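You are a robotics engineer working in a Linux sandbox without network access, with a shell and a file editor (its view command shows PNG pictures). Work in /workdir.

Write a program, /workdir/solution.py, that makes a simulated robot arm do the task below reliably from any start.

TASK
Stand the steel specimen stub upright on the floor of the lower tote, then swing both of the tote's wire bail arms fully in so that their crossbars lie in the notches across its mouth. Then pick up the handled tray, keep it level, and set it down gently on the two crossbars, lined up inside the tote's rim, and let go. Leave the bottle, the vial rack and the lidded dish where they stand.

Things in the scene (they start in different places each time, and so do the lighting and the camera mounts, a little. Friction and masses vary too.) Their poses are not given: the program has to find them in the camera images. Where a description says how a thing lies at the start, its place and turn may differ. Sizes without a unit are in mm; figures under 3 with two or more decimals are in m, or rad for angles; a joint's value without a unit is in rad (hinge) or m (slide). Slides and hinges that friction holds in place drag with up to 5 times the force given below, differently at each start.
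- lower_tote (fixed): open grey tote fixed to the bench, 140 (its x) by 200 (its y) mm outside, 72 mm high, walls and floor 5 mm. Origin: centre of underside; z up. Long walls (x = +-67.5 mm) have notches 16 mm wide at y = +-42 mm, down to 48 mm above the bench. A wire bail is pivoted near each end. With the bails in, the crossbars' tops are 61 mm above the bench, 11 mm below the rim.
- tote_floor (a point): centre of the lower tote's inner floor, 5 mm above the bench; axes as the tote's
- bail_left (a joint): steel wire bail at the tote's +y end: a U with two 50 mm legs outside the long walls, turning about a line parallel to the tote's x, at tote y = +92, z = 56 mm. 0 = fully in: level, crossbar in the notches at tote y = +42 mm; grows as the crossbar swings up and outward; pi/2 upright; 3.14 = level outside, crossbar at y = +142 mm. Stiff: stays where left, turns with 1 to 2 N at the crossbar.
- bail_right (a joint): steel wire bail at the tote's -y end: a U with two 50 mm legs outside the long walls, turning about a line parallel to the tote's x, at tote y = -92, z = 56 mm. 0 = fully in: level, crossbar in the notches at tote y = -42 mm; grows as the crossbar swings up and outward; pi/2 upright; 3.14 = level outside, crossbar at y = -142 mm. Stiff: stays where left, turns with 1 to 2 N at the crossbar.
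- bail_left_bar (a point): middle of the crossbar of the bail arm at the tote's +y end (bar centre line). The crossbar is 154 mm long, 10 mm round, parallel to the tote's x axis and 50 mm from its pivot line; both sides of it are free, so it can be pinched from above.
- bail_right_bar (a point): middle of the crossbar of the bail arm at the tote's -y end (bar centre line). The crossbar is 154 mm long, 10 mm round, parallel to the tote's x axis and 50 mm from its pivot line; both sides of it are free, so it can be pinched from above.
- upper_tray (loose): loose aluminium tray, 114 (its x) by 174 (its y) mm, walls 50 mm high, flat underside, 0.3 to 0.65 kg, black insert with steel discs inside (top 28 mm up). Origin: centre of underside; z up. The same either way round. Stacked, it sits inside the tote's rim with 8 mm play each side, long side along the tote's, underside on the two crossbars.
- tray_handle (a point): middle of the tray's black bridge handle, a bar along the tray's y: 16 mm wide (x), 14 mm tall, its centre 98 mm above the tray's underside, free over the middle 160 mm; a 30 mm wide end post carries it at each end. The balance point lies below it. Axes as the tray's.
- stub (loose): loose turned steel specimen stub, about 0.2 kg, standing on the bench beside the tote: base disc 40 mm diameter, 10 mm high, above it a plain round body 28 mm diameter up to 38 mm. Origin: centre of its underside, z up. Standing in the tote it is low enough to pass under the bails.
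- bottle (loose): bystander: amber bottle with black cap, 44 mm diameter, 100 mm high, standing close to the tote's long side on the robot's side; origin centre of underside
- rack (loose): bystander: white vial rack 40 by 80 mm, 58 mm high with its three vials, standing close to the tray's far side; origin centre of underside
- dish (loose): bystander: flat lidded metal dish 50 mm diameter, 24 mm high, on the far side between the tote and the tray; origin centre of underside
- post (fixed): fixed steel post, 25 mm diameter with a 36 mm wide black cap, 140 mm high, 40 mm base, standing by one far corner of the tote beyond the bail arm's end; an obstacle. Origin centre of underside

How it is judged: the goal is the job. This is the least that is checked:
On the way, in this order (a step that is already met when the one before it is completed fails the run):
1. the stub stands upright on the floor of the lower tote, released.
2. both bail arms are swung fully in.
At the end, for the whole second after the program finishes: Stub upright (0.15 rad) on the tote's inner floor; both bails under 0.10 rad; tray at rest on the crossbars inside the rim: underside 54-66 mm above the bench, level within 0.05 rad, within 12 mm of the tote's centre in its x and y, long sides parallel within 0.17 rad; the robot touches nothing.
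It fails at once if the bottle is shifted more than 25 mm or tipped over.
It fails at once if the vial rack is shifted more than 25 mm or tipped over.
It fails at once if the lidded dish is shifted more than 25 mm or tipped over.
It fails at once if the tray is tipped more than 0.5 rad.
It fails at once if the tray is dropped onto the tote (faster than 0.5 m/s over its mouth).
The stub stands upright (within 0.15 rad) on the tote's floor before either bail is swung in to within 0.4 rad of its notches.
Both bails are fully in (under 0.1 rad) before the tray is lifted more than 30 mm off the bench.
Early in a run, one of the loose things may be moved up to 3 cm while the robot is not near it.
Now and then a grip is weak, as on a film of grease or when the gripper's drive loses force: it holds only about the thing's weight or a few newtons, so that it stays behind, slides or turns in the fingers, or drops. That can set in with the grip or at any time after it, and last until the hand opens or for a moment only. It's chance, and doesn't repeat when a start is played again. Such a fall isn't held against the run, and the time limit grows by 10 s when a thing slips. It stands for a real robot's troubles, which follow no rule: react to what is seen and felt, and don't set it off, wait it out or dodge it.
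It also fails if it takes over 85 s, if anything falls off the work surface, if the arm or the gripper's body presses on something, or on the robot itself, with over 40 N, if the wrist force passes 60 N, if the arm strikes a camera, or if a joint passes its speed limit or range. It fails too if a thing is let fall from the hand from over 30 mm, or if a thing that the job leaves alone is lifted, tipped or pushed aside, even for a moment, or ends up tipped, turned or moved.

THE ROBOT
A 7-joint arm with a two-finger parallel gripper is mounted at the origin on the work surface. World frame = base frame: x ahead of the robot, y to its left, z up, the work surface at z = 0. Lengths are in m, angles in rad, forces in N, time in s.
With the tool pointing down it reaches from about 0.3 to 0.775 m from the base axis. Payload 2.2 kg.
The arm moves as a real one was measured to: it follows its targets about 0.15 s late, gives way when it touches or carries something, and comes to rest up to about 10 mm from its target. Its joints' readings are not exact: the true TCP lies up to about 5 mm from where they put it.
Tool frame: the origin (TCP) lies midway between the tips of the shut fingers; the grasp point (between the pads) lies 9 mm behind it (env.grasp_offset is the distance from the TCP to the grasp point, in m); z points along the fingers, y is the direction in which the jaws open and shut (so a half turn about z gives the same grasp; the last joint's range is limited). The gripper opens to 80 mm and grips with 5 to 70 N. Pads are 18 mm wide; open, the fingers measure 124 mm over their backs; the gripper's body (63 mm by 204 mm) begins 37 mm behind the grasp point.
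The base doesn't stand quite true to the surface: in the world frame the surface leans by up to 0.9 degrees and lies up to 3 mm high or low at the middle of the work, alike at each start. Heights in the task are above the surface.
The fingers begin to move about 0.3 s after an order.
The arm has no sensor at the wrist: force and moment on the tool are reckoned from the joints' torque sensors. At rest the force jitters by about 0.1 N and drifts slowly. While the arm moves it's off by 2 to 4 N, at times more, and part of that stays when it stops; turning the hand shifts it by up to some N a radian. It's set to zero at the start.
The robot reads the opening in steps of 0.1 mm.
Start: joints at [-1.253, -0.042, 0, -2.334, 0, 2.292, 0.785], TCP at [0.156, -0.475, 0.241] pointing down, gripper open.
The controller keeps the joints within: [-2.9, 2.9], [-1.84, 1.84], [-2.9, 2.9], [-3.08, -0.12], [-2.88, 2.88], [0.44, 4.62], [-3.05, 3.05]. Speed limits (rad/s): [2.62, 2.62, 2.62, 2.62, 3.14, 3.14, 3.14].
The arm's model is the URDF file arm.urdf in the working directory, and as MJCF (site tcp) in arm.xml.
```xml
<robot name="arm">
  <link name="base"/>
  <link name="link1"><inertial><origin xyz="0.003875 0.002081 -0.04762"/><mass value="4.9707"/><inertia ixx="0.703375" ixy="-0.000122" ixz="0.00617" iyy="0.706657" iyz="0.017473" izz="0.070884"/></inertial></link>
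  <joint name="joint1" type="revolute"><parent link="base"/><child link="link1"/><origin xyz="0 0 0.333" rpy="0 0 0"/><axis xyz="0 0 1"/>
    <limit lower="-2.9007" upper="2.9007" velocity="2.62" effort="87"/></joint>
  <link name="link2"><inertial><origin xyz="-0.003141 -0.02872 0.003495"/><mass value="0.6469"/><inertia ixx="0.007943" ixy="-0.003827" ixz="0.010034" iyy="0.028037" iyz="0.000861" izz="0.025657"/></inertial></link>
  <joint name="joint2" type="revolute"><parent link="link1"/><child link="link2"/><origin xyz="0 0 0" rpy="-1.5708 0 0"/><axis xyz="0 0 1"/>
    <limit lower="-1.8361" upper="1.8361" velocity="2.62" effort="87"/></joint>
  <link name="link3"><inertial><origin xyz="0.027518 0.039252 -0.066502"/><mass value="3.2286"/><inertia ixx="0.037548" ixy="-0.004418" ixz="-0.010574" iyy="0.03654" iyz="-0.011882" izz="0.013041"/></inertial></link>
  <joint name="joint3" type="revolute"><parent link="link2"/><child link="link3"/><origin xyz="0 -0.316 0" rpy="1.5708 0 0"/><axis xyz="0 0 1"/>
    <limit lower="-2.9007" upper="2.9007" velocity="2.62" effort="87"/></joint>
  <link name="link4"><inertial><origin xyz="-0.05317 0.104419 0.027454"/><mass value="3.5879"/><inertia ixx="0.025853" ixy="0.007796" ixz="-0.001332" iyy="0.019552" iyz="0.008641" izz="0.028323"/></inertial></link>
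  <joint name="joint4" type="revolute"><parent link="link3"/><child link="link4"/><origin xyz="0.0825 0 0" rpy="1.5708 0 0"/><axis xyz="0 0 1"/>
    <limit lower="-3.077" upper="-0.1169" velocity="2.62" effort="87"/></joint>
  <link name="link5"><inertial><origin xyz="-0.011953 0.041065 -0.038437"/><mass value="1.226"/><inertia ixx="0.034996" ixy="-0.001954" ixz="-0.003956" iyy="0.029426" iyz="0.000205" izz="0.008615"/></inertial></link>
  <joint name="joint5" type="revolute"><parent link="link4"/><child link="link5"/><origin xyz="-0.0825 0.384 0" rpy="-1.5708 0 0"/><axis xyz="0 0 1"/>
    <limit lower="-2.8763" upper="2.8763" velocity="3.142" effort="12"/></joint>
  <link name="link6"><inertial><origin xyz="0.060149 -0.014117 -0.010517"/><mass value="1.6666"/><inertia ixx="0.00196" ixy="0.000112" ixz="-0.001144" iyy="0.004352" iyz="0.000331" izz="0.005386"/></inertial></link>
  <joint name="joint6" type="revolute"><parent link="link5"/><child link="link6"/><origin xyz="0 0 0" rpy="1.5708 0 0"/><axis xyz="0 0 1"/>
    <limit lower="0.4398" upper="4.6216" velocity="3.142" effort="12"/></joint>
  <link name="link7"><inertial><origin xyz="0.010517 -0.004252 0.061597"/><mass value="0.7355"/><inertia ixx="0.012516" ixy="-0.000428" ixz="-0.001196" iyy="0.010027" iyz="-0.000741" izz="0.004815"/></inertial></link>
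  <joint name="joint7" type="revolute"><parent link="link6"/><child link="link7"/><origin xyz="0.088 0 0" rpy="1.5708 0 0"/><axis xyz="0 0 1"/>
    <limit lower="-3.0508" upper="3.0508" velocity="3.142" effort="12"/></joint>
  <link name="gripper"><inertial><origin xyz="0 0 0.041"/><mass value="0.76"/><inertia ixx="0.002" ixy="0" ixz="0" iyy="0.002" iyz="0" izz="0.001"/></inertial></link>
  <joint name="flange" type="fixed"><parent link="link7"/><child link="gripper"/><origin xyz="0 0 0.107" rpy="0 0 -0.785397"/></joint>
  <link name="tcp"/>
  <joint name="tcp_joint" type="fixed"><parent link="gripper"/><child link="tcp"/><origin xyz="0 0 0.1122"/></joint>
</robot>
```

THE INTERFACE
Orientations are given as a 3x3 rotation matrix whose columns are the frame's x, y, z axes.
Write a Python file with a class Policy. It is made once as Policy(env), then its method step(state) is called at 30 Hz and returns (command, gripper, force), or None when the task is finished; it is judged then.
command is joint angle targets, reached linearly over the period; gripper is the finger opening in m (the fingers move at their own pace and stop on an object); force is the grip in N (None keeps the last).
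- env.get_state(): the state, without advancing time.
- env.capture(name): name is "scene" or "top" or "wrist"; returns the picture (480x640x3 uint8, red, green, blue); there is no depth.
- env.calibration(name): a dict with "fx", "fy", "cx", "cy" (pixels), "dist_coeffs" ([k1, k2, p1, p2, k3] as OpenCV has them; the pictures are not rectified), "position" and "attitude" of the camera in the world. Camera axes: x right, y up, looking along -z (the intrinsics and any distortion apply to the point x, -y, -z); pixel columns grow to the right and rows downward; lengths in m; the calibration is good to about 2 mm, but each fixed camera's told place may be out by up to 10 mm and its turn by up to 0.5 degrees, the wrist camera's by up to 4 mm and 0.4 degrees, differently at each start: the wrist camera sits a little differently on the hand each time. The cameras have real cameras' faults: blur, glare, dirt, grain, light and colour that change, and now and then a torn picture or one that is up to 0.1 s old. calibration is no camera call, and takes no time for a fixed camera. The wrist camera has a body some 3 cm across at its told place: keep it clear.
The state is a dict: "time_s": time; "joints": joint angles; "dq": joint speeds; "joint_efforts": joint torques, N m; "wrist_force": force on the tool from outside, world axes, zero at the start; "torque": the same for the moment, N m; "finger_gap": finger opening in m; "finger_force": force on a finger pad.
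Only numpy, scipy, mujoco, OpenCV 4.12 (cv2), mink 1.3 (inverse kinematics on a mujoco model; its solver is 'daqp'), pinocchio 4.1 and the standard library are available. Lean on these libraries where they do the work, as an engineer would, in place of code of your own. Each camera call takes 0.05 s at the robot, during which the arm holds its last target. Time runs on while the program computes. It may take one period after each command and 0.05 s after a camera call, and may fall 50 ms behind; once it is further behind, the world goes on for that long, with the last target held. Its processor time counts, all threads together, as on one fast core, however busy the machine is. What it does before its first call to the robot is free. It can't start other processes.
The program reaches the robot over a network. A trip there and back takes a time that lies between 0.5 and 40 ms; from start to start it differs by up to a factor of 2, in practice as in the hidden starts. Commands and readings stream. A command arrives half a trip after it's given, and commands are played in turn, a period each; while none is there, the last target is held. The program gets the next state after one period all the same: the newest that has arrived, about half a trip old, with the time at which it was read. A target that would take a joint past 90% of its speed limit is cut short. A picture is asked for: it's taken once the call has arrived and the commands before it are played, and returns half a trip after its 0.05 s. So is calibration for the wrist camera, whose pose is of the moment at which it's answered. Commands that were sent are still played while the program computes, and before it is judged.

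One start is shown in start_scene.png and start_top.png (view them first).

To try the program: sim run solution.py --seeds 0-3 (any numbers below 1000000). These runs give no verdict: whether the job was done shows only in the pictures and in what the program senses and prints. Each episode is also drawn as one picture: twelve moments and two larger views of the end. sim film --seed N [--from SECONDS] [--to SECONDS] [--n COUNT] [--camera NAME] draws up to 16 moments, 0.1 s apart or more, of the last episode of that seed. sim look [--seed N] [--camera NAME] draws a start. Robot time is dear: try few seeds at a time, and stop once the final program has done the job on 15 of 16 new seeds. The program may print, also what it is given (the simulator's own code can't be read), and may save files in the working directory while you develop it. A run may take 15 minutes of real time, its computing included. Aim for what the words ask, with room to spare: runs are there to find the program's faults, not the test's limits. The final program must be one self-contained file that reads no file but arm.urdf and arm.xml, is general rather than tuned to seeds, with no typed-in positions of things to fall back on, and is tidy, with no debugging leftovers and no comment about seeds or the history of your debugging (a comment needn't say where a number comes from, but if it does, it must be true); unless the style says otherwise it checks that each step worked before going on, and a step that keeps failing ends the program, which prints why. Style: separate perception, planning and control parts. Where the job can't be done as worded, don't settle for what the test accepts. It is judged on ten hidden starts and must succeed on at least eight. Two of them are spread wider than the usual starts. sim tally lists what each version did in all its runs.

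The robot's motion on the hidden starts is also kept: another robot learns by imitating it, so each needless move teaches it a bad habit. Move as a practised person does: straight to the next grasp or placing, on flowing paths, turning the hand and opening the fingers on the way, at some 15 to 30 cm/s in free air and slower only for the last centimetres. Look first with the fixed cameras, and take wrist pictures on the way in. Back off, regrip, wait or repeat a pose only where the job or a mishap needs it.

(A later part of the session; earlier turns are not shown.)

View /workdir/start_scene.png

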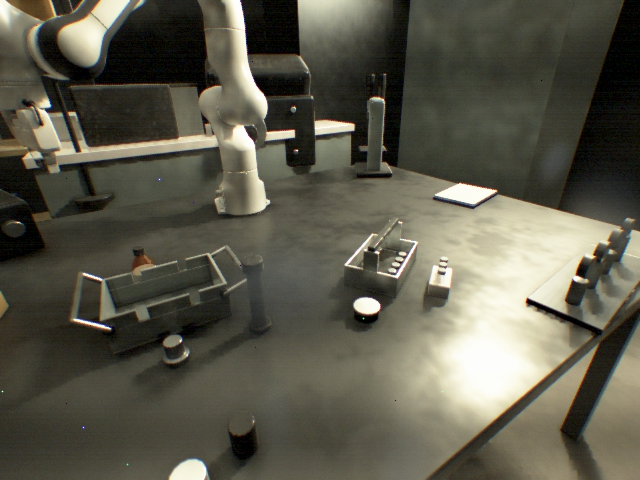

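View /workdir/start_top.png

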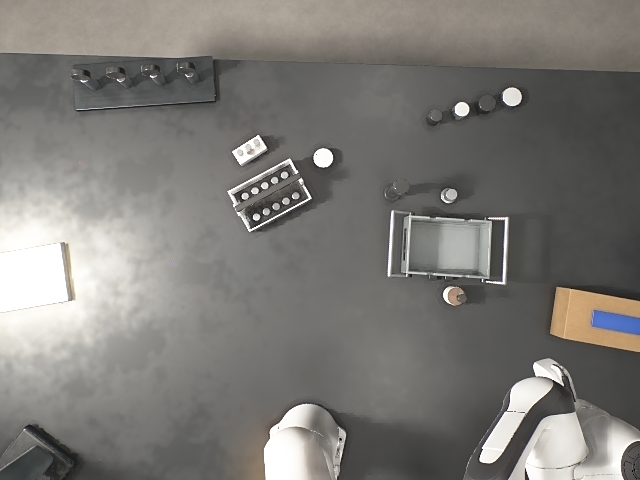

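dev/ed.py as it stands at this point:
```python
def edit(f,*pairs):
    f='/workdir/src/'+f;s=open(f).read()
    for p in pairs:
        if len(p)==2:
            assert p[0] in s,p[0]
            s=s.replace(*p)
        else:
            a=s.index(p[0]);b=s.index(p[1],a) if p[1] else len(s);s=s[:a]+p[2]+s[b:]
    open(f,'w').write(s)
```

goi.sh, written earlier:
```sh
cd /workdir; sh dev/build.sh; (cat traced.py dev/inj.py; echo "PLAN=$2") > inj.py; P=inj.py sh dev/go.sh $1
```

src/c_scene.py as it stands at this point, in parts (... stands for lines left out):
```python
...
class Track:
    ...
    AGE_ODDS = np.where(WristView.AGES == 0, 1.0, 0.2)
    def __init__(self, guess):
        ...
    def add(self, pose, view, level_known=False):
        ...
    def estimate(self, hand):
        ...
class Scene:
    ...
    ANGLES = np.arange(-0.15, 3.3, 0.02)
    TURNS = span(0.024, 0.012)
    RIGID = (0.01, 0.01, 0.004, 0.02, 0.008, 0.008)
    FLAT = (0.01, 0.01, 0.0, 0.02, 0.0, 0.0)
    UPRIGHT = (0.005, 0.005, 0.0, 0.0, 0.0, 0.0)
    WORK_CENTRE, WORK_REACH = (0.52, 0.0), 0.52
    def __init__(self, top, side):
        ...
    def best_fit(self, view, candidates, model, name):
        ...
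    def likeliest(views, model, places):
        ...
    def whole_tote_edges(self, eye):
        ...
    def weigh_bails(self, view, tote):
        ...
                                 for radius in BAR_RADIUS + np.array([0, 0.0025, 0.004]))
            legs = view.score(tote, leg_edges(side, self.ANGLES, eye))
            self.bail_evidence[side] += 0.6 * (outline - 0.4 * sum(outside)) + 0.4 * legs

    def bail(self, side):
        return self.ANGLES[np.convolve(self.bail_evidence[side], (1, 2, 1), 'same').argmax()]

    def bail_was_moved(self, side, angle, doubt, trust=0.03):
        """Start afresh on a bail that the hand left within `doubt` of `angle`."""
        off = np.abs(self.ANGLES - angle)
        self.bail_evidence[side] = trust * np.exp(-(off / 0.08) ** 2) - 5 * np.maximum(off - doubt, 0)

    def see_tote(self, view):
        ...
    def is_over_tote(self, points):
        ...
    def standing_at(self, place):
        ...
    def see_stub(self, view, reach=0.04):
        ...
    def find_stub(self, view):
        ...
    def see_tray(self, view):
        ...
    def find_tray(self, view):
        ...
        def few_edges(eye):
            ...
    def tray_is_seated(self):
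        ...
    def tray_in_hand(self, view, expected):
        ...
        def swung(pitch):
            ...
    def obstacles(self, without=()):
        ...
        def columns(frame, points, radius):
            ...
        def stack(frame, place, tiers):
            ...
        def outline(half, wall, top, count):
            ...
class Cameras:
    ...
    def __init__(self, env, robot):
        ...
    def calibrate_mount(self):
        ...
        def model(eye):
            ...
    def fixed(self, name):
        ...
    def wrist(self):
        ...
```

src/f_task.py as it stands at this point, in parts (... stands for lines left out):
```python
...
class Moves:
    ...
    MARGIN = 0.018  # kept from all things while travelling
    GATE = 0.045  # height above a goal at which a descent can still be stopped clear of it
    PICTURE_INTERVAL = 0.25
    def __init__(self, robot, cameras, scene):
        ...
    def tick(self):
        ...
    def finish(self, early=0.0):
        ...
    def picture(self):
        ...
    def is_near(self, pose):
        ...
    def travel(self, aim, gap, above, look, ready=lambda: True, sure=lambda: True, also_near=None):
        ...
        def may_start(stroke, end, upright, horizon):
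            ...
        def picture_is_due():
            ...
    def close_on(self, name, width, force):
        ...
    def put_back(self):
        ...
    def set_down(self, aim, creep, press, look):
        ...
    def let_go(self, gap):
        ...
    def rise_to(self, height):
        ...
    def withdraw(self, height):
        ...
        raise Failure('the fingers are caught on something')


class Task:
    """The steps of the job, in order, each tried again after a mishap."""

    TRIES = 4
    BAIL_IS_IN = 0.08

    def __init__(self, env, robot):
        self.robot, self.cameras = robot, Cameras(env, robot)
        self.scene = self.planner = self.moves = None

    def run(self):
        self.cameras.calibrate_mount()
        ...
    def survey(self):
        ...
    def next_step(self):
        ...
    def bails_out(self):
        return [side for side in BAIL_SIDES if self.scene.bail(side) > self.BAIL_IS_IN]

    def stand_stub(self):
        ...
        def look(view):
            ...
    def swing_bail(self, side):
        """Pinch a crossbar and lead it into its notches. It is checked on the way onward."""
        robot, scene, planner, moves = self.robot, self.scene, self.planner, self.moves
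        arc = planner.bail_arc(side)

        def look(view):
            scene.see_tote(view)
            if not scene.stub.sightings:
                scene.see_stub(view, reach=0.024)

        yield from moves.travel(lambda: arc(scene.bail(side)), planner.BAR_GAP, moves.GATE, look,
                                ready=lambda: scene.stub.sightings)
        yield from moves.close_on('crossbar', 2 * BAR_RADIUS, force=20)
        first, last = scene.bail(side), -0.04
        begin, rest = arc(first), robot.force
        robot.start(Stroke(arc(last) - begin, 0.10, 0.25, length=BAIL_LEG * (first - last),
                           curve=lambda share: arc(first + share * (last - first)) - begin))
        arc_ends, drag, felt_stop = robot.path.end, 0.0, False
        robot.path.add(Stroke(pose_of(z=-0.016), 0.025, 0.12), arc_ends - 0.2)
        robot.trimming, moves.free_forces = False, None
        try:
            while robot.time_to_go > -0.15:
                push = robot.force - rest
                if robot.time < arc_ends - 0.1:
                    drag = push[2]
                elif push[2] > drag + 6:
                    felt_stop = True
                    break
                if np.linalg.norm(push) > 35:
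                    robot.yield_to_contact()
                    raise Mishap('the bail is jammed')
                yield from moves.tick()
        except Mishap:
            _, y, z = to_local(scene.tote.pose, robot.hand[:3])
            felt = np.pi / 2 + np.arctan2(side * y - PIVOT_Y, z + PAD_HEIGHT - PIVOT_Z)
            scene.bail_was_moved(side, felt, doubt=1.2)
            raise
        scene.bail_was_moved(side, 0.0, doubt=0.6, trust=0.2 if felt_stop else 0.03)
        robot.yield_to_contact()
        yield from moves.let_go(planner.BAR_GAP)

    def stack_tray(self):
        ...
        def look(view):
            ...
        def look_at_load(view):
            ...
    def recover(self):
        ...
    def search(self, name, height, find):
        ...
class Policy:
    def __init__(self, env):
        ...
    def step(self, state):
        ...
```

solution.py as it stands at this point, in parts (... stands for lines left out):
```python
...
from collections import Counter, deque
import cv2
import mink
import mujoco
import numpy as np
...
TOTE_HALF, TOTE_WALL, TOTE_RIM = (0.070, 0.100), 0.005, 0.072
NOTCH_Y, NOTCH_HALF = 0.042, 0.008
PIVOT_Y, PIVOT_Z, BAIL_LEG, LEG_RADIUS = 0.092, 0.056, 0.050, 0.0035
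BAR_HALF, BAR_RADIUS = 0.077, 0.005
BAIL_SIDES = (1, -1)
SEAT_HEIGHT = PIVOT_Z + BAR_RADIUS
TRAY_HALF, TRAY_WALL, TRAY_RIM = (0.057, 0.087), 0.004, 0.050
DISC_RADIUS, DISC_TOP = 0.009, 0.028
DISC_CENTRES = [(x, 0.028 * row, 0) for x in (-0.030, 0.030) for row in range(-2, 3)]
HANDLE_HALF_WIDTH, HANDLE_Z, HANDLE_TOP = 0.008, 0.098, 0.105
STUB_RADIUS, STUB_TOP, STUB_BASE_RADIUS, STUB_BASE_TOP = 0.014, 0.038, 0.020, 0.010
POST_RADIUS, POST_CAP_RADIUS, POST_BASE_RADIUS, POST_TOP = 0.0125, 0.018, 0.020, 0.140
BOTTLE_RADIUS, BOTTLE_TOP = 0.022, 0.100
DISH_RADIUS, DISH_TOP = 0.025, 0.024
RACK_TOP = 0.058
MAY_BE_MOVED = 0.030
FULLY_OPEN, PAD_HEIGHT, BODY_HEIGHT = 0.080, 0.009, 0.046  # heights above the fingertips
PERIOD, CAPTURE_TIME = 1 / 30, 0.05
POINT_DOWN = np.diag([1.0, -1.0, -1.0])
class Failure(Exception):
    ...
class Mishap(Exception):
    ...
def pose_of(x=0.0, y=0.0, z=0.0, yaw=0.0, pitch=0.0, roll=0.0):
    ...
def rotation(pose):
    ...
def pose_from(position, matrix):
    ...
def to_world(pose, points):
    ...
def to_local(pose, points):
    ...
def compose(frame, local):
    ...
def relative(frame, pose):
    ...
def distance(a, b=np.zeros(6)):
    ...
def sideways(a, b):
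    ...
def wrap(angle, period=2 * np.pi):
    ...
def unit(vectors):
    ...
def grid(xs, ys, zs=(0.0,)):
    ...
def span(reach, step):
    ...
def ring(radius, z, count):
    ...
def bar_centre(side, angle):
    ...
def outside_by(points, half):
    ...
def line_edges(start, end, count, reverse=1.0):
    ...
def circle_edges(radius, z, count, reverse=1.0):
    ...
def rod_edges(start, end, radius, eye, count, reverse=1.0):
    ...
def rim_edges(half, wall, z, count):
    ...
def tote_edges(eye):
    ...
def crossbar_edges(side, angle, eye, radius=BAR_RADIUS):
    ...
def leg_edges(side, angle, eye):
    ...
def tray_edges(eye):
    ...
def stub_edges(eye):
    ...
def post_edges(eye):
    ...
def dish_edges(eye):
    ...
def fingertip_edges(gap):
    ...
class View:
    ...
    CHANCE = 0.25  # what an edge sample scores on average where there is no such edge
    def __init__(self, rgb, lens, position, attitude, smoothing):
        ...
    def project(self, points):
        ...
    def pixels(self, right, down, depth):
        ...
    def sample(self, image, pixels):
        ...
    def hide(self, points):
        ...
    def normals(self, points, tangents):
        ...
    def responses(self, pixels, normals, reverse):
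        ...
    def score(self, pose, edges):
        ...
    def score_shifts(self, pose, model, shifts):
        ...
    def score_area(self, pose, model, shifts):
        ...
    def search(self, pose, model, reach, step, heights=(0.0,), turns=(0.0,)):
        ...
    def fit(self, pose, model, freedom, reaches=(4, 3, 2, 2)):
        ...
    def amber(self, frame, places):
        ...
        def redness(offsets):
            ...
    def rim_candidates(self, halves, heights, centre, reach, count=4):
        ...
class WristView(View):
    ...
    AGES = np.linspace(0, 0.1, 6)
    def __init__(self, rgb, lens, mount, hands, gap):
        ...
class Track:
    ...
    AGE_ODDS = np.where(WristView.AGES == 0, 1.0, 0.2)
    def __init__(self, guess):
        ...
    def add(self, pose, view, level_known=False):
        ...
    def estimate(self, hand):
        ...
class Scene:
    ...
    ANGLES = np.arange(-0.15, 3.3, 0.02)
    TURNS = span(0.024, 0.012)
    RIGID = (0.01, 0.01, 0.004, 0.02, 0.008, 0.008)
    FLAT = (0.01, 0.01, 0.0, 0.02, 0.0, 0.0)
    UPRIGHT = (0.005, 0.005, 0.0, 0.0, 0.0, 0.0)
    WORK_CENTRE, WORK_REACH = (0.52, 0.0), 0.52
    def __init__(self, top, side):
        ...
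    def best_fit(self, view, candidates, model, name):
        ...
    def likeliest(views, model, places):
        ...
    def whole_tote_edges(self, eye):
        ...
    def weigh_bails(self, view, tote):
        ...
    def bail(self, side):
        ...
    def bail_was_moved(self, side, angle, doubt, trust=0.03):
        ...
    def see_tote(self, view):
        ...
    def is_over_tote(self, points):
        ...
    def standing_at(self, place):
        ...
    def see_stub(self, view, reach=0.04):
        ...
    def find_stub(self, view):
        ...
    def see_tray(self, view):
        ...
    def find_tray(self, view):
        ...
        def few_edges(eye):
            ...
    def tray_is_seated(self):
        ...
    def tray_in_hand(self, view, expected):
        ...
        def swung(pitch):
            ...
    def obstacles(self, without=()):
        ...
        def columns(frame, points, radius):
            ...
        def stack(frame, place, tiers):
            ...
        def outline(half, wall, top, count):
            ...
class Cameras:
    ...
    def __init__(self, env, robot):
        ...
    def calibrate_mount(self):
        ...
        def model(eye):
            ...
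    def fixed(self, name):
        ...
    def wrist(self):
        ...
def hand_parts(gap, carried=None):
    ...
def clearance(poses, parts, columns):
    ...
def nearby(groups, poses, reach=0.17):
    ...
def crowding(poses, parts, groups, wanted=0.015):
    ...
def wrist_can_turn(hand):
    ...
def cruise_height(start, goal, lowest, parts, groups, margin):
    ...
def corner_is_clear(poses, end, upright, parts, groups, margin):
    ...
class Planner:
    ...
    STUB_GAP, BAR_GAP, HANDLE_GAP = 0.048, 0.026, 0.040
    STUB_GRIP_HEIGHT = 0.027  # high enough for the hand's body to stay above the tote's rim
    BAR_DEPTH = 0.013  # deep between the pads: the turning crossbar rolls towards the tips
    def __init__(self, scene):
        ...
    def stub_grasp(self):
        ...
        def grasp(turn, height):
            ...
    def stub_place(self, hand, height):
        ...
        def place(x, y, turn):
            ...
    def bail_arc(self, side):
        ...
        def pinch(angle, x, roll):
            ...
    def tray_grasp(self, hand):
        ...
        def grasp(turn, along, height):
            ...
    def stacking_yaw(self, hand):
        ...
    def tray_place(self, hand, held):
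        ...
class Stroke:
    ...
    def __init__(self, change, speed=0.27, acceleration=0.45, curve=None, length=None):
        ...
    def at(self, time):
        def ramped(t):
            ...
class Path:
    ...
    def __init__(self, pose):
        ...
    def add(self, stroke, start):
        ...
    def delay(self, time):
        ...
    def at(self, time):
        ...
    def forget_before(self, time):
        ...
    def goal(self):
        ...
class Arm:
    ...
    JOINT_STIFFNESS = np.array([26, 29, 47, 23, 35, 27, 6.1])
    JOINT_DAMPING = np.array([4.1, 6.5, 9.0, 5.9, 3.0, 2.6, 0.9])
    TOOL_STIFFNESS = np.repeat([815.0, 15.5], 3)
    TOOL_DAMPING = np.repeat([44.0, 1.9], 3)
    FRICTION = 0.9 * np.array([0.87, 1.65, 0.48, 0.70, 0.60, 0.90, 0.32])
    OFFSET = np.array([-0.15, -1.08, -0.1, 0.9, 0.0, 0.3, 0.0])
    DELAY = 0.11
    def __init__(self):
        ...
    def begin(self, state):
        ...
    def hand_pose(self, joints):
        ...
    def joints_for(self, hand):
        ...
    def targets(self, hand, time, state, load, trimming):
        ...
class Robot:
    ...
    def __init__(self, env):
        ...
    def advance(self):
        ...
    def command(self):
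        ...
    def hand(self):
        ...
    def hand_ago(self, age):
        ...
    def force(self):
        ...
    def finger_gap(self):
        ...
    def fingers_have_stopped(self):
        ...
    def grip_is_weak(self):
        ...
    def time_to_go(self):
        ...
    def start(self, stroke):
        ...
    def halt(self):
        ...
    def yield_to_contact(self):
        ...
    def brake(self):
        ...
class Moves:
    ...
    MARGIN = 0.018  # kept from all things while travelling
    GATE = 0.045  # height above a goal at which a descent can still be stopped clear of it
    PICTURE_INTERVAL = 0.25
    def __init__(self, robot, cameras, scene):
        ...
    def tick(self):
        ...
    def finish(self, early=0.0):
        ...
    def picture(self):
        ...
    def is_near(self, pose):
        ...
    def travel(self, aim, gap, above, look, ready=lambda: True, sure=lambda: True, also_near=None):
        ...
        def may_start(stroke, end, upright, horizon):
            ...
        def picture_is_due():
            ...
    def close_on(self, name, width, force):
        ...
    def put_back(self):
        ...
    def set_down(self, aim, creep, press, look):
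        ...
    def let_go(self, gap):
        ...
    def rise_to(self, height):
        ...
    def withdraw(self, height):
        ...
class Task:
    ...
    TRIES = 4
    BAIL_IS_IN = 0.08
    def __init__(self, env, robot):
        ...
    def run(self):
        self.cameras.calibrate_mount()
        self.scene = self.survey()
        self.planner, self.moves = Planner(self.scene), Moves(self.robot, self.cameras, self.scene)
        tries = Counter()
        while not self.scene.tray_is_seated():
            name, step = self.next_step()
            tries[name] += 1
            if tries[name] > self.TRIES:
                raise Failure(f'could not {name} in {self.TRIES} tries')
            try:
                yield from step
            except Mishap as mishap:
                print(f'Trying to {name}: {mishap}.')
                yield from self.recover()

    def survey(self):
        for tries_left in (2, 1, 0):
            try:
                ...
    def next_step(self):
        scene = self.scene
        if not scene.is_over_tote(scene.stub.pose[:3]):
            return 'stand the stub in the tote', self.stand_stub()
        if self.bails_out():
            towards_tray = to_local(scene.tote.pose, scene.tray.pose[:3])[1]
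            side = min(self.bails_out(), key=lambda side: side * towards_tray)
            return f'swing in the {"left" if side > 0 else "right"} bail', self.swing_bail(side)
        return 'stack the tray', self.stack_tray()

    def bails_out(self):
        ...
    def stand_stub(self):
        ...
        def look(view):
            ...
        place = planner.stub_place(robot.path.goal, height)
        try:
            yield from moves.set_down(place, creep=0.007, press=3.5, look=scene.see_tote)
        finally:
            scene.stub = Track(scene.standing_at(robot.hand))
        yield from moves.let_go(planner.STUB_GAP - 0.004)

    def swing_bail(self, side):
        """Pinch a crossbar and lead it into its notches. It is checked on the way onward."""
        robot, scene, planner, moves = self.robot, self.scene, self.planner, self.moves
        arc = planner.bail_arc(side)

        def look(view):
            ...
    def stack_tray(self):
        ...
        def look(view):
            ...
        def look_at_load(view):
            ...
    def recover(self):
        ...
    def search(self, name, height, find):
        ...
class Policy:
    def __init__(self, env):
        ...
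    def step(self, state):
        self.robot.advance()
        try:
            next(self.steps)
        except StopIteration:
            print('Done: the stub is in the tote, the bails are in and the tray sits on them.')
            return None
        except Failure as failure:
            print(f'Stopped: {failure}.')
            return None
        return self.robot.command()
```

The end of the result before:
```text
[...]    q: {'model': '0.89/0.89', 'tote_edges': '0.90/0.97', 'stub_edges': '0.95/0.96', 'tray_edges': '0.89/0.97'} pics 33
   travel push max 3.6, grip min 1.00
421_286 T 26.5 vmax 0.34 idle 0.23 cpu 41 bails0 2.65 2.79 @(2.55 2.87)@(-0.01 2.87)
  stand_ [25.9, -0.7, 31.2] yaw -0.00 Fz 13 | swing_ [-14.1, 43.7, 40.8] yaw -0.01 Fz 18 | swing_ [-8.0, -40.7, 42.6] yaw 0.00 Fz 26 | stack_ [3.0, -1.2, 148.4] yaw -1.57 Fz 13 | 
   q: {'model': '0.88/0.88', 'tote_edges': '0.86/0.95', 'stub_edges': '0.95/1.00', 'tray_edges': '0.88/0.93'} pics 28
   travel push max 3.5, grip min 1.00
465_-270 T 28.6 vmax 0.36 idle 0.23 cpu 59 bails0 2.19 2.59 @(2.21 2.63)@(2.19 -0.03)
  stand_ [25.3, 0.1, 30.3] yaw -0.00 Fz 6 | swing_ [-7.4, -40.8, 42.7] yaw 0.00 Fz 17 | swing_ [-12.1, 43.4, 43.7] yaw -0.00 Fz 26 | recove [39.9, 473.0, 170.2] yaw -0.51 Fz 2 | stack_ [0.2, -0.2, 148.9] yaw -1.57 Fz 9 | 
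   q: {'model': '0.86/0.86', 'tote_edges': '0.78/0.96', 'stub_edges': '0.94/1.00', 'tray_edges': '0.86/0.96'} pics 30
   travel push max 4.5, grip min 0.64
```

```bash
cd /workdir && cat dev/an.py | head -60; python - <<'EOF'
import pickle,numpy as np
np.set_printoptions(precision=2,suppress=True,linewidth=200)
L=pickle.load(open('data/run_515_-250.pkl','rb'))
A=np.arange(-0.15,3.3,0.02)
print(A[:18])
prev=None
for s in L['steps']:
    if s['ev'] is None: continue
    if prev is not None and s['t']>9:
        for k in (1,-1):
            d=s['ev'][k]-prev[k]
            if np.abs(d).max()>0 and s['bails'][0 if k==1 else 1]<1: print('%.1f'%s['t'],k,d[:18],'%.2f'%s['bails'][0 if k==1 else 1])
    prev=s['ev']
EOF
```

```text
import sys,pickle,glob,os
exec(open('/workdir/solution.py').read().replace('class Policy','class P_'))
np.set_printoptions(precision=1,suppress=True,linewidth=220)
def load(name):
    f=max(glob.glob('data/run_*.pkl'),key=os.path.getmtime) if name=='last' else f'data/run_{name}.pkl'
    return pickle.load(open(f,'rb'))
def view(e):
    return View(*e[1]) if e[2] is None else WristView(e[1][0],e[1][1],e[4],e[2],e[3])
if __name__=='__main__':
  L=load(sys.argv[1]);mode=sys.argv[2];t0,t1=(float(x) for x in (sys.argv[3:5] or (0,99)));arm=Arm()
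  if mode=='fits':
    for t,n,p,vis,q,k in L['fits']:
        e=L['views'][k]
        if t0<=t<=t1 and e[2] is not None: print(f'{t:.2f} v{k} {n:11s}',p*1e3,f'vis {vis:.2f} q {q:.2f} hand',e[2][0][:4]*1e3,f'sp {distance(e[2][0],e[2][-1])*10:.2f} drift {sideways(e[2][0],e[2][-1])*1e3:.0f}')
  if mode=='steps':
    k=int(sys.argv[5]) if len(sys.argv)>5 else 3
    T=np.array([s['t'] for s in L['steps']]);Rf=np.array([s['ref'] for s in L['steps']])
    for s in L['steps'][::k]:
        st=s['st'];t=st['time_s']
        if t0<=t<=t1:
            h=arm.hand_pose(st['joints']);ref=np.array([np.interp(t-.11,T,r) for r in Rf.T])
            print(f"{t:.2f}",'/'.join(s['where'][1:3]).ljust(24),to_local(s['tote'],h[:3])*1e3,'err',(h-ref)*1e3,'F',st['wrist_force'],f"gap {st['finger_gap']*1e3:.1f} {st['finger_force']:.1f} cpu {s['cpu']*1e3:.0f} bails {s['bails'][0]:.2f} {s['bails'][1]:.2f}")
  if mode=='pics':
    I=[]
    for k,e in enumerate(L['views']):
        if not t0<=e[0]<=t1: continue
        v=view(e);im=v.rgb[...,::-1].copy()
        for t,n,p,vis,q,kk in L['fits']:
            if kk==k and n in globals():
                for u in v.project(to_world(p,globals()[n](to_local(p,v.position))[:,:3])):
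                    if abs(u).max()<3000: cv2.circle(im,tuple(np.round(u).astype(int)),1,(0,0,255) if q<.5 else (0,200,0),-1)
        I.append(cv2.putText(im,f'{e[0]:.2f} v{k}',(10,30),0,1,(0,0,255),2))
    if len(I)>12: I=[I[int(i)] for i in np.linspace(0,len(I)-1,12)]
    I+=[I[0]*0]*(-len(I)%3);cv2.imwrite('m0.png',np.vstack([np.hstack(I[i:i+3]) for i in range(0,len(I),3)]))
[-0.15 -0.13 -0.11 -0.09 -0.07 -0.05 -0.03 -0.01  0.01  0.03  0.05  0.07  0.09  0.11  0.13  0.15  0.17  0.19]
10.8 -1 [0.12 0.15 0.18 0.2  0.21 0.25 0.28 0.28 0.27 0.23 0.18 0.15 0.12 0.06 0.02 0.02 0.05 0.08] 0.01
12.0 -1 [0.11 0.12 0.13 0.13 0.14 0.16 0.16 0.17 0.18 0.19 0.21 0.22 0.21 0.19 0.17 0.15 0.11 0.05] 0.01
12.3 -1 [-0.11 -0.13 -0.09  0.01  0.08  0.11  0.1   0.11  0.17  0.2   0.17  0.15  0.13  0.12  0.13  0.06 -0.03 -0.09] 0.03
15.4 1 [ 0.03 -0.01  0.05  0.19  0.34  0.38  0.34  0.25  0.13  0.05  0.07  0.16  0.2   0.14  0.03 -0.1  -0.1   0.  ] 0.01
16.6 1 [0.1  0.11 0.12 0.15 0.17 0.19 0.21 0.23 0.26 0.27 0.27 0.28 0.28 0.28 0.26 0.25 0.25 0.24] 0.01
16.6 -1 [0.15 0.14 0.13 0.12 0.12 0.13 0.14 0.15 0.13 0.08 0.07 0.15 0.22 0.25 0.2  0.08 0.1  0.1 ] 0.01
16.9 1 [-0.01  0.08  0.13  0.16  0.16  0.14  0.11  0.1   0.09  0.12  0.16  0.19  0.18  0.17  0.15  0.12  0.07  0.04] 0.05
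16.9 -1 [-0.04 -0.09 -0.04  0.07  0.15  0.18  0.19  0.21  0.19  0.16  0.14  0.21  0.31  0.29  0.16  0.01  0.02  0.12] 0.09
18.2 1 [0.17 0.17 0.17 0.16 0.15 0.15 0.14 0.17 0.2  0.24 0.27 0.3  0.31 0.31 0.3  0.27 0.24 0.22] 0.07
18.2 -1 [0.12 0.12 0.12 0.12 0.13 0.14 0.16 0.18 0.21 0.24 0.26 0.27 0.27 0.25 0.21 0.17 0.13 0.09] 0.09
21.0 -1 [-0.23 -0.16 -0.26 -0.46 -0.62 -0.72 -0.76 -0.82 -0.89 -0.87 -0.86 -1.   -1.13 -1.1  -0.87 -0.46 -0.34 -0.27] 0.01
22.2 1 [-0.05 -0.04 -0.02  0.    0.03  0.06  0.09  0.13  0.17  0.2   0.24  0.27  0.29  0.28  0.24  0.2   0.15  0.11] 0.07
22.2 -1 [ 0.07  0.08  0.09  0.12  0.16  0.2   0.25  0.29  0.31  0.32  0.3   0.27  0.22  0.15  0.09  0.03 -0.01 -0.04] 0.01
22.5 1 [0.17 0.17 0.18 0.2  0.22 0.24 0.27 0.29 0.31 0.32 0.32 0.32 0.31 0.3  0.29 0.27 0.25 0.23] 0.07
22.5 -1 [ 0.14  0.19  0.22  0.23  0.23  0.2   0.16  0.12  0.1   0.12  0.17  0.22  0.25  0.22  0.14  0.03 -0.    0.08] 0.03
22.8 1 [-0.03  0.03  0.09  0.15  0.17  0.15  0.11  0.07  0.07  0.1   0.13  0.16  0.17  0.16  0.13  0.1   0.06  0.02] 0.07
22.8 -1 [-0.1  -0.1  -0.03  0.06  0.14  0.18  0.18  0.15  0.12  0.11  0.14  0.19  0.2   0.11 -0.   -0.04  0.03  0.11] 0.07
```

```bash
cd /workdir && python - <<'EOF'
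import pickle,glob,os
exec(open('solution.py').read())
arm=Arm()
for f in sorted(glob.glob('data/run_*.pkl'),key=os.path.getmtime):
    L=pickle.load(open(f,'rb')); S=L['steps']; out=[]
    for i in range(1,len(S)):
        w,p=S[i]['where'],S[i-1]['where']
        if 'swing_bail' in w and 'let_go' in w and 'let_go' not in p:
            j=max(k for k in range(i) if 'close_on' in S[k]['where'])
            F=np.array([s['st']['wrist_force'][2] for s in S[j:i+1]]);F-=F[0]
            z=to_local(S[i]['tote'],arm.hand_pose(S[i]['st']['joints'])[:3])[2]
            zr=to_local(S[i]['tote'],S[i-1]['ref'][:3])[2]
            out.append('z %.1f ref %.1f Fend %.1f F-0.6s %.1f'%(z*1e3,zr*1e3,F[-1],F[max(-18,-len(F))]))
    print(f[9:-4].ljust(9),' | '.join(out))
EOF
```

```text
530_-115  z 42.8 ref 31.5 Fend 18.4 F-0.6s 8.6 | z 43.5 ref 31.1 Fend 32.3 F-0.6s 12.1
491_107   z 41.9 ref 32.0 Fend 28.7 F-0.6s 12.7 | z 40.5 ref 31.1 Fend 24.7 F-0.6s 8.7
557_-123  z 40.2 ref 27.0 Fend 20.0 F-0.6s 10.3 | z 41.5 ref 31.6 Fend 26.7 F-0.6s 10.4
527_146   z 43.1 ref 33.6 Fend 17.3 F-0.6s 6.1 | z 41.8 ref 29.4 Fend 33.3 F-0.6s 16.7
494_181   z 43.0 ref 32.9 Fend 18.4 F-0.6s 8.0 | z 43.6 ref 32.6 Fend 22.6 F-0.6s 9.7
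477_-172  z 41.8 ref 32.8 Fend 16.2 F-0.6s 5.4 | z 44.9 ref 34.1 Fend 24.4 F-0.6s 12.8
504_-268  z 39.9 ref 29.2 Fend 18.7 F-0.6s 9.1 | z 43.4 ref 30.6 Fend 16.3 F-0.6s 7.6
472_251   z 44.2 ref 33.3 Fend 18.6 F-0.6s 8.2 | z 44.1 ref 33.6 Fend 31.9 F-0.6s 14.6
438_148   z 41.2 ref 31.8 Fend 21.8 F-0.6s 9.7 | z 41.8 ref 30.9 Fend 22.6 F-0.6s 10.2
421_286   z 40.6 ref 30.1 Fend 22.4 F-0.6s 11.5 | z 42.3 ref 30.8 Fend 29.8 F-0.6s 11.9
451_176   z 40.7 ref 31.1 Fend 17.8 F-0.6s 7.7 | z 43.3 ref 33.2 Fend 20.5 F-0.6s 10.8
515_-250  z 41.9 ref 32.6 Fend 22.2 F-0.6s 6.6 | z 43.5 ref 31.1 Fend 22.1 F-0.6s 12.8 | z 47.5 ref 40.1 Fend 14.9 F-0.6s 0.0
465_-270  z 42.5 ref 32.0 Fend 15.9 F-0.6s 6.6 | z 43.4 ref 31.5 Fend 29.8 F-0.6s 12.6
```

```bash
cd /workdir && python - <<'EOF'
import sys;sys.path.insert(0,'dev')
from ed import edit
edit('c_scene.py',('doubt, trust=0.03):','doubt):'),('= trust * np.exp','= 0.1 * np.exp'))
edit('f_task.py',
('    BAIL_IS_IN = 0.08\n','    BAIL_BLUR = 0.08  # how far off a sighting from above may be for a bail near its notches\n'),
('''        self.scene = self.planner = self.moves = None
''','''        self.scene = self.planner = self.moves = None
        self.pressed_home = set()
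'''),
('''        return [side for side in BAIL_SIDES if self.scene.bail(side) > self.BAIL_IS_IN]''',
'''        """A bail is in once it was felt to reach its stop, unless it is seen to be out again."""
        return [side for side in BAIL_SIDES
                if side not in self.pressed_home or self.scene.bail(side) > 2 * self.BAIL_BLUR]'''),
('''        """Pinch a crossbar and lead it into its notches. It is checked on the way onward."""''',
'''        """Pinch a crossbar, lead it into its notches and press until its stop is felt."""'''),
('''        arc = planner.bail_arc(side)
''','''        arc = planner.bail_arc(side)
        self.pressed_home.discard(side)

        def angle():
            return max(scene.bail(side), self.BAIL_BLUR)
'''),
('lambda: arc(scene.bail(side)), planner','lambda: arc(angle()), planner'),
('''        yield from moves.close_on('crossbar', 2 * BAR_RADIUS, force=20)
        first, last = scene.bail(side), -0.04
''','''        first, last = angle(), -0.04
        # On a long swing the grip is light, so that the crossbar can turn between the pads.
        yield from moves.close_on('crossbar', 2 * BAR_RADIUS, force=20 if first > 0.6 else 40)
'''),
('norm(push) > 35','norm(push) > 42'),
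('''doubt=0.6, trust=0.2 if felt_stop else 0.03)
        robot.yield_to_contact()
''','''doubt=0.6)
        robot.yield_to_contact()
        if not felt_stop:
            raise Mishap('its stop was not felt')
        self.pressed_home.add(side)
'''))
EOF
sh dev/goi.sh 21 "[('crossbar','abs(l[1])<.06','weak')]"; python dev/an.py last steps 11 19 6
```

```text
seed 21: ran (25.24 s, 0.38 s of it while the program computed)
  peaks : {'wrist_N': 19.27, 'joint_speed': 0.44}
    9.9 INJECT crossbar abs(l[1])<.06 weak
    23.9 Done: the stub is in the tote, the bails are in and the tray sits on them.
    log 515_-250 tray [0.2, -0.9, 60.7, -0.8, 2.0, 5.8] bails 0.09 0.09
seed 21 drawn, picture: /workdir/pics/film_47_21.png
515_-250 T 23.9 vmax 0.35 idle 0.23 cpu 33 bails0 2.67 2.41 @(2.63 2.41)@(2.63 0.01)
  stand_ [25.6, 9.5, 31.2] yaw -0.00 Fz 19 | swing_ [3.7, -40.8, 42.2] yaw 0.00 Fz 12 | swing_ [-13.1, 43.6, 44.0] yaw -0.00 Fz 19 | stack_ [-0.2, -0.9, 149.3] yaw 1.57 Fz 8 | 
   q: {'model': '0.89/0.89', 'tote_edges': '0.92/0.98', 'stub_edges': '0.93/0.98', 'tray_edges': '0.89/0.97'} pics 27
   travel push max 3.0, grip min 1.00
11.02 swing_bail/let_go        [  3.6 -40.7  42.6] err [ 3.5  0.3  2.6  1.6 -7.3 -2.4] F [1.4 0.9 0.6] gap 10.3 0.0 cpu 0 bails 2.63 0.01
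11.22 swing_bail/travel        [  0.3 -40.3  40.6] err [ 0.4  1.4 -0.7  0.7  0.  -0.5] F [1.1 0.6 0.2] gap 24.8 0.0 cpu 3 bails 2.63 0.01
11.42 swing_bail/travel        [  0.9 -42.3  52.1] err [ 0.4 -0.7 -1.9 -2.1 -0.6 -0.7] F [ 0.5  1.3 -2. ] gap 26.0 0.0 cpu 1 bails 2.63 0.01
11.68 swing_bail/travel        [  0.  -28.4 100. ] err [-0.1 -3.4  4.2  0.2 -0.1 -0.4] F [-0.6 -1.1  0.3] gap 26.0 0.0 cpu 1 bails 2.63 0.01
11.94 swing_bail/travel        [ -6.3  36.4 112.4] err [-0.8  3.   0.8  1.6  6.9  1.1] F [-0.1  1.3  0.8] gap 26.0 0.0 cpu 1 bails 2.63 0.01
12.20 swing_bail/travel        [-10.6 100.  110.8] err [-0.3  1.3 -1.3  0.2  4.1  0.2] F [ 0.2  1.8 -0.9] gap 26.0 0.0 cpu 1 bails 2.63 0.01
12.40 swing_bail/travel        [-12.7 129.4 108.7] err [-0.8  0.7  1.7 -0.1  2.8 -0. ] F [-0.4  1.7  0.3] gap 26.0 0.0 cpu 0 bails 2.63 0.01
12.60 swing_bail/close_on      [-13.4 133.   87.1] err [-2.  -2.2  0.3 -0.7  2.2 -0.1] F [0.5 1.2 1.7] gap 26.0 0.0 cpu 0 bails 2.63 0.01
12.80 swing_bail/close_on      [-12.9 133.8  67.9] err [-1.2 -1.7 -2.   0.   1.4 -0.1] F [-0.8  1.4  1.3] gap 26.0 0.0 cpu 0 bails 2.63 0.01
13.00 swing_bail/close_on      [-11.  135.1  67.4] err [ 0.9 -0.8 -0.1  0.6 -1.7 -0.2] F [-1.4  1.5  1.2] gap 20.5 0.0 cpu 0 bails 2.63 0.01
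13.20 swing_bail/tick          [-10.8 137.3  67.5] err [ 1.6  1.3  0.   0.8 -2.   0.3] F [ 1.1 -0.  -3.1] gap 9.6 20.0 cpu 1 bails 2.63 0.01
13.40 swing_bail/tick          [-10.8 137.3  67.5] err [ 1.7  1.5 -0.3  0.7 -2.   0.3] F [ 1.6  0.6 -2.6] gap 9.6 20.0 cpu 1 bails 2.63 0.01
13.60 swing_bail/tick          [-10.7 135.1  70.7] err [ 2.4  4.5 -4.7  1.2 -1.2  0.4] F [ 4.3  6.8 -5.8] gap 9.6 20.0 cpu 0 bails 2.63 0.01
13.80 swing_bail/tick          [-11.1 124.3  83.6] err [ 2.9  8.7 -3.8  3.1  2.1  1.6] F [ 2.4  9.8 -2.5] gap 9.6 20.0 cpu 0 bails 2.63 0.01
14.00 swing_bail/tick          [-11.7 106.2  94.3] err [2.6 9.8 1.4 3.9 2.8 1.9] F [ 1.5 10.6  3.6] gap 9.6 20.0 cpu 0 bails 2.63 0.01
14.20 swing_bail/tick          [-12.3  85.8  97. ] err [1.8 9.3 6.5 3.6 1.2 1.8] F [2.7 9.9 7.3] gap 9.6 20.0 cpu 0 bails 2.63 0.01
14.40 swing_bail/tick          [-12.8  64.9  90.6] err [ 0.5  5.9 10.   1.4 -0.7  1.7] F [0.6 7.8 7.8] gap 9.6 20.0 cpu 0 bails 2.63 0.01
14.60 swing_bail/tick          [-13.1  50.6  73.1] err [-0.3  3.7  8.3 -0.4 -0.6  1.9] F [-0.6  4.9  9.1] gap 9.6 20.0 cpu 0 bails 2.63 0.01
14.80 swing_bail/tick          [-13.2  44.3  54.2] err [-0.7  2.3  6.9 -1.4 -0.2  2.3] F [-1.8  2.5  8.2] gap 9.6 20.0 cpu 0 bails 2.63 0.01
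15.00 swing_bail/tick          [-13.2  43.6  47.5] err [-0.8  1.8  7.7 -1.9 -0.1  2.4] F [-2.7  2.5  8.5] gap 9.6 20.0 cpu 0 bails 2.63 0.01
15.20 swing_bail/tick          [-13.2  43.6  43.7] err [-0.8  1.7  9.  -2.1 -0.9  2.3] F [-7.6  4.3 22.1] gap 9.6 20.0 cpu 1 bails 2.63 0.01
15.40 swing_bail/let_go        [-13.1  43.6  44. ] err [-0.7  1.6 12.4 -2.1 -1.4  2.2] F [-6.3  3.9  9.9] gap 9.6 20.0 cpu 0 bails 0.01 0.01
15.60 stack_tray/travel        [-13.2  43.5  44.3] err [-0.8  1.7  2.1 -2.  -1.1  2.2] F [-0.3  0.9  0.8] gap 12.3 0.0 cpu 7 bails 0.01 0.01
15.80 stack_tray/travel        [-13.3  43.   44.3] err [-1.   1.1  0.9 -1.6 -1.1  2. ] F [-0.6  1.3  0.8] gap 25.5 0.0 cpu 3 bails 0.01 0.01
16.00 stack_tray/travel        [-10.9  41.3  56.3] err [ 0.9 -1.  -2.1 -1.3 -2.5 -0.3] F [ 0.5  0.9 -2.2] gap 26.0 0.0 cpu 0 bails 0.01 0.01
16.26 stack_tray/travel        [ -8.3  56.6 112.4] err [ 1.7 -2.3  2.7 -6.7 -2.  -1. ] F [-0.5 -1.  -0.6] gap 33.6 0.0 cpu 1 bails 0.01 0.01
16.52 stack_tray/travel        [ -5.9 119.6 169.5] err [ 1.2  2.6  3.7 -0.4 -1.3 -1. ] F [-0.9  0.6  1.6] gap 39.9 0.0 cpu 1 bails 0.05 0.01
16.78 stack_tray/travel        [ -2.5 188.1 190.2] err [ 0.4  1.7  2.1  9.1 -1.5 -1.3] F [-0.6  1.7  2. ] gap 39.9 0.0 cpu 1 bails 0.09 0.09
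16.98 stack_tray/travel        [  2.5 240.2 188.3] err [ 0.4 -0.4 -0.7  3.1 -1.5 -1.7] F [0.1 0.5 0.1] gap 39.9 0.0 cpu 1 bails 0.09 0.09
17.24 stack_tray/travel        [  8.2 311.  189.5] err [ 1.4  0.6  0.   7.6 -1.8 -2.4] F [-0.7 -1.5  0.9] gap 39.9 0.0 cpu 1 bails 0.09 0.09
17.44 stack_tray/travel        [ 11.5 363.7 190. ] err [ 0.8 -0.5  0.2  2.5 -1.3 -2.5] F [-0.6 -0.5 -0.7] gap 39.9 0.0 cpu 18 bails 0.09 0.09
17.71 stack_tray/travel        [ 15.8 430.5 189.8] err [ 1.5  0.2 -0.   4.2 -0.5 -2.3] F [0.  0.3 1.1] gap 39.9 0.0 cpu 1 bails 0.09 0.09
17.97 stack_tray/travel        [ 11.4 458.3 175.2] err [-0.2  0.9  1.2  7.3  2.1  0.9] F [-0.9  0.1  1.6] gap 39.9 0.0 cpu 2 bails 0.09 0.09
18.23 stack_tray/travel        [ 14.5 454.4 135.8] err [ 0.6 -3.2 -1.8 -1.   2.7  0.8] F [-1.1 -1.   2.2] gap 39.9 0.0 cpu 0 bails 0.09 0.09
18.43 stack_tray/close_on      [ 13.5 455.7 108.1] err [ 0.1 -1.9 -1.2 -2.7  0.9  0.1] F [-1.5 -1.3  1.4] gap 39.9 0.0 cpu 1 bails 0.09 0.09
18.62 stack_tray/close_on      [ 12.9 456.1  93.6] err [-0.3 -1.6 -0.5 -2.7  0.4 -0. ] F [-0.7 -0.4  0.9] gap 39.9 0.0 cpu 1 bails 0.09 0.09
18.82 stack_tray/close_on      [ 13.4 457.1  93.7] err [ 0.4 -0.7  1.3 -1.7 -0.9 -1.5] F [-0.4 -0.4  1.2] gap 31.5 0.0 cpu 1 bails 0.09 0.09
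```

```bash
cd /workdir && python - <<'EOF'
import sys;sys.path.insert(0,'dev')
from ed import edit
edit('f_task.py',('> 2 * self.BAIL_BLUR','> 3 * self.BAIL_BLUR'),
('''                yield from self.recover()
''','''                yield from self.recover()
        seated = relative(self.scene.tote.pose, self.scene.tray.pose)
        print(f'Done: the tray sits {1000 * seated[2]:.0f} mm above the bench, '
              f'{1000 * np.hypot(*seated[:2]):.0f} mm off centre, tilted {np.hypot(*seated[4:]):.2f} rad.')
'''),
('''            print('Done: the stub is in the tote, the bails are in and the tray sits on them.')
''',''))
EOF
sh dev/build.sh; md5sum solution.py; sim run solution.py --seeds 100-103
```

```text
13acc533e4164dabcb63f385307bc5f4  solution.py
seed 100: ran (26.8 s, 0.33 s of it while the program computed)
  peaks (forces smoothed over 0.04 s; joint_speed as a share of its limit): {'wrist_N': 21.55, 'joint_speed': 0.53}
  printed:
    Done: the tray sits 61 mm above the bench, 1 mm off centre, tilted 0.00 rad.
seed 101: ran (27.61 s, 0.33 s of it while the program computed)
  peaks (forces smoothed over 0.04 s; joint_speed as a share of its limit): {'wrist_N': 17.96, 'joint_speed': 0.45}
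  printed:
    Done: the tray sits 61 mm above the bench, 3 mm off centre, tilted 0.00 rad.
seed 102: ran (24.07 s, 0.35 s of it while the program computed)
  peaks (forces smoothed over 0.04 s; joint_speed as a share of its limit): {'wrist_N': 20.81, 'joint_speed': 0.33}
  printed:
    Done: the tray sits 61 mm above the bench, 1 mm off centre, tilted 0.00 rad.
seed 103: ran (26.65 s, 0.33 s of it while the program computed)
  peaks (forces smoothed over 0.04 s; joint_speed as a share of its limit): {'wrist_N': 18.96, 'joint_speed': 0.55}
  printed:
    Done: the tray sits 62 mm above the bench, 3 mm off centre, tilted 0.00 rad.
seed 100 drawn, picture: /workdir/pics/film_51_100.png
seed 101 drawn, picture: /workdir/pics/film_51_101.png
seed 102 drawn, picture: /workdir/pics/film_51_102.png
seed 103 drawn, picture: /workdir/pics/film_51_103.png
4 run
```

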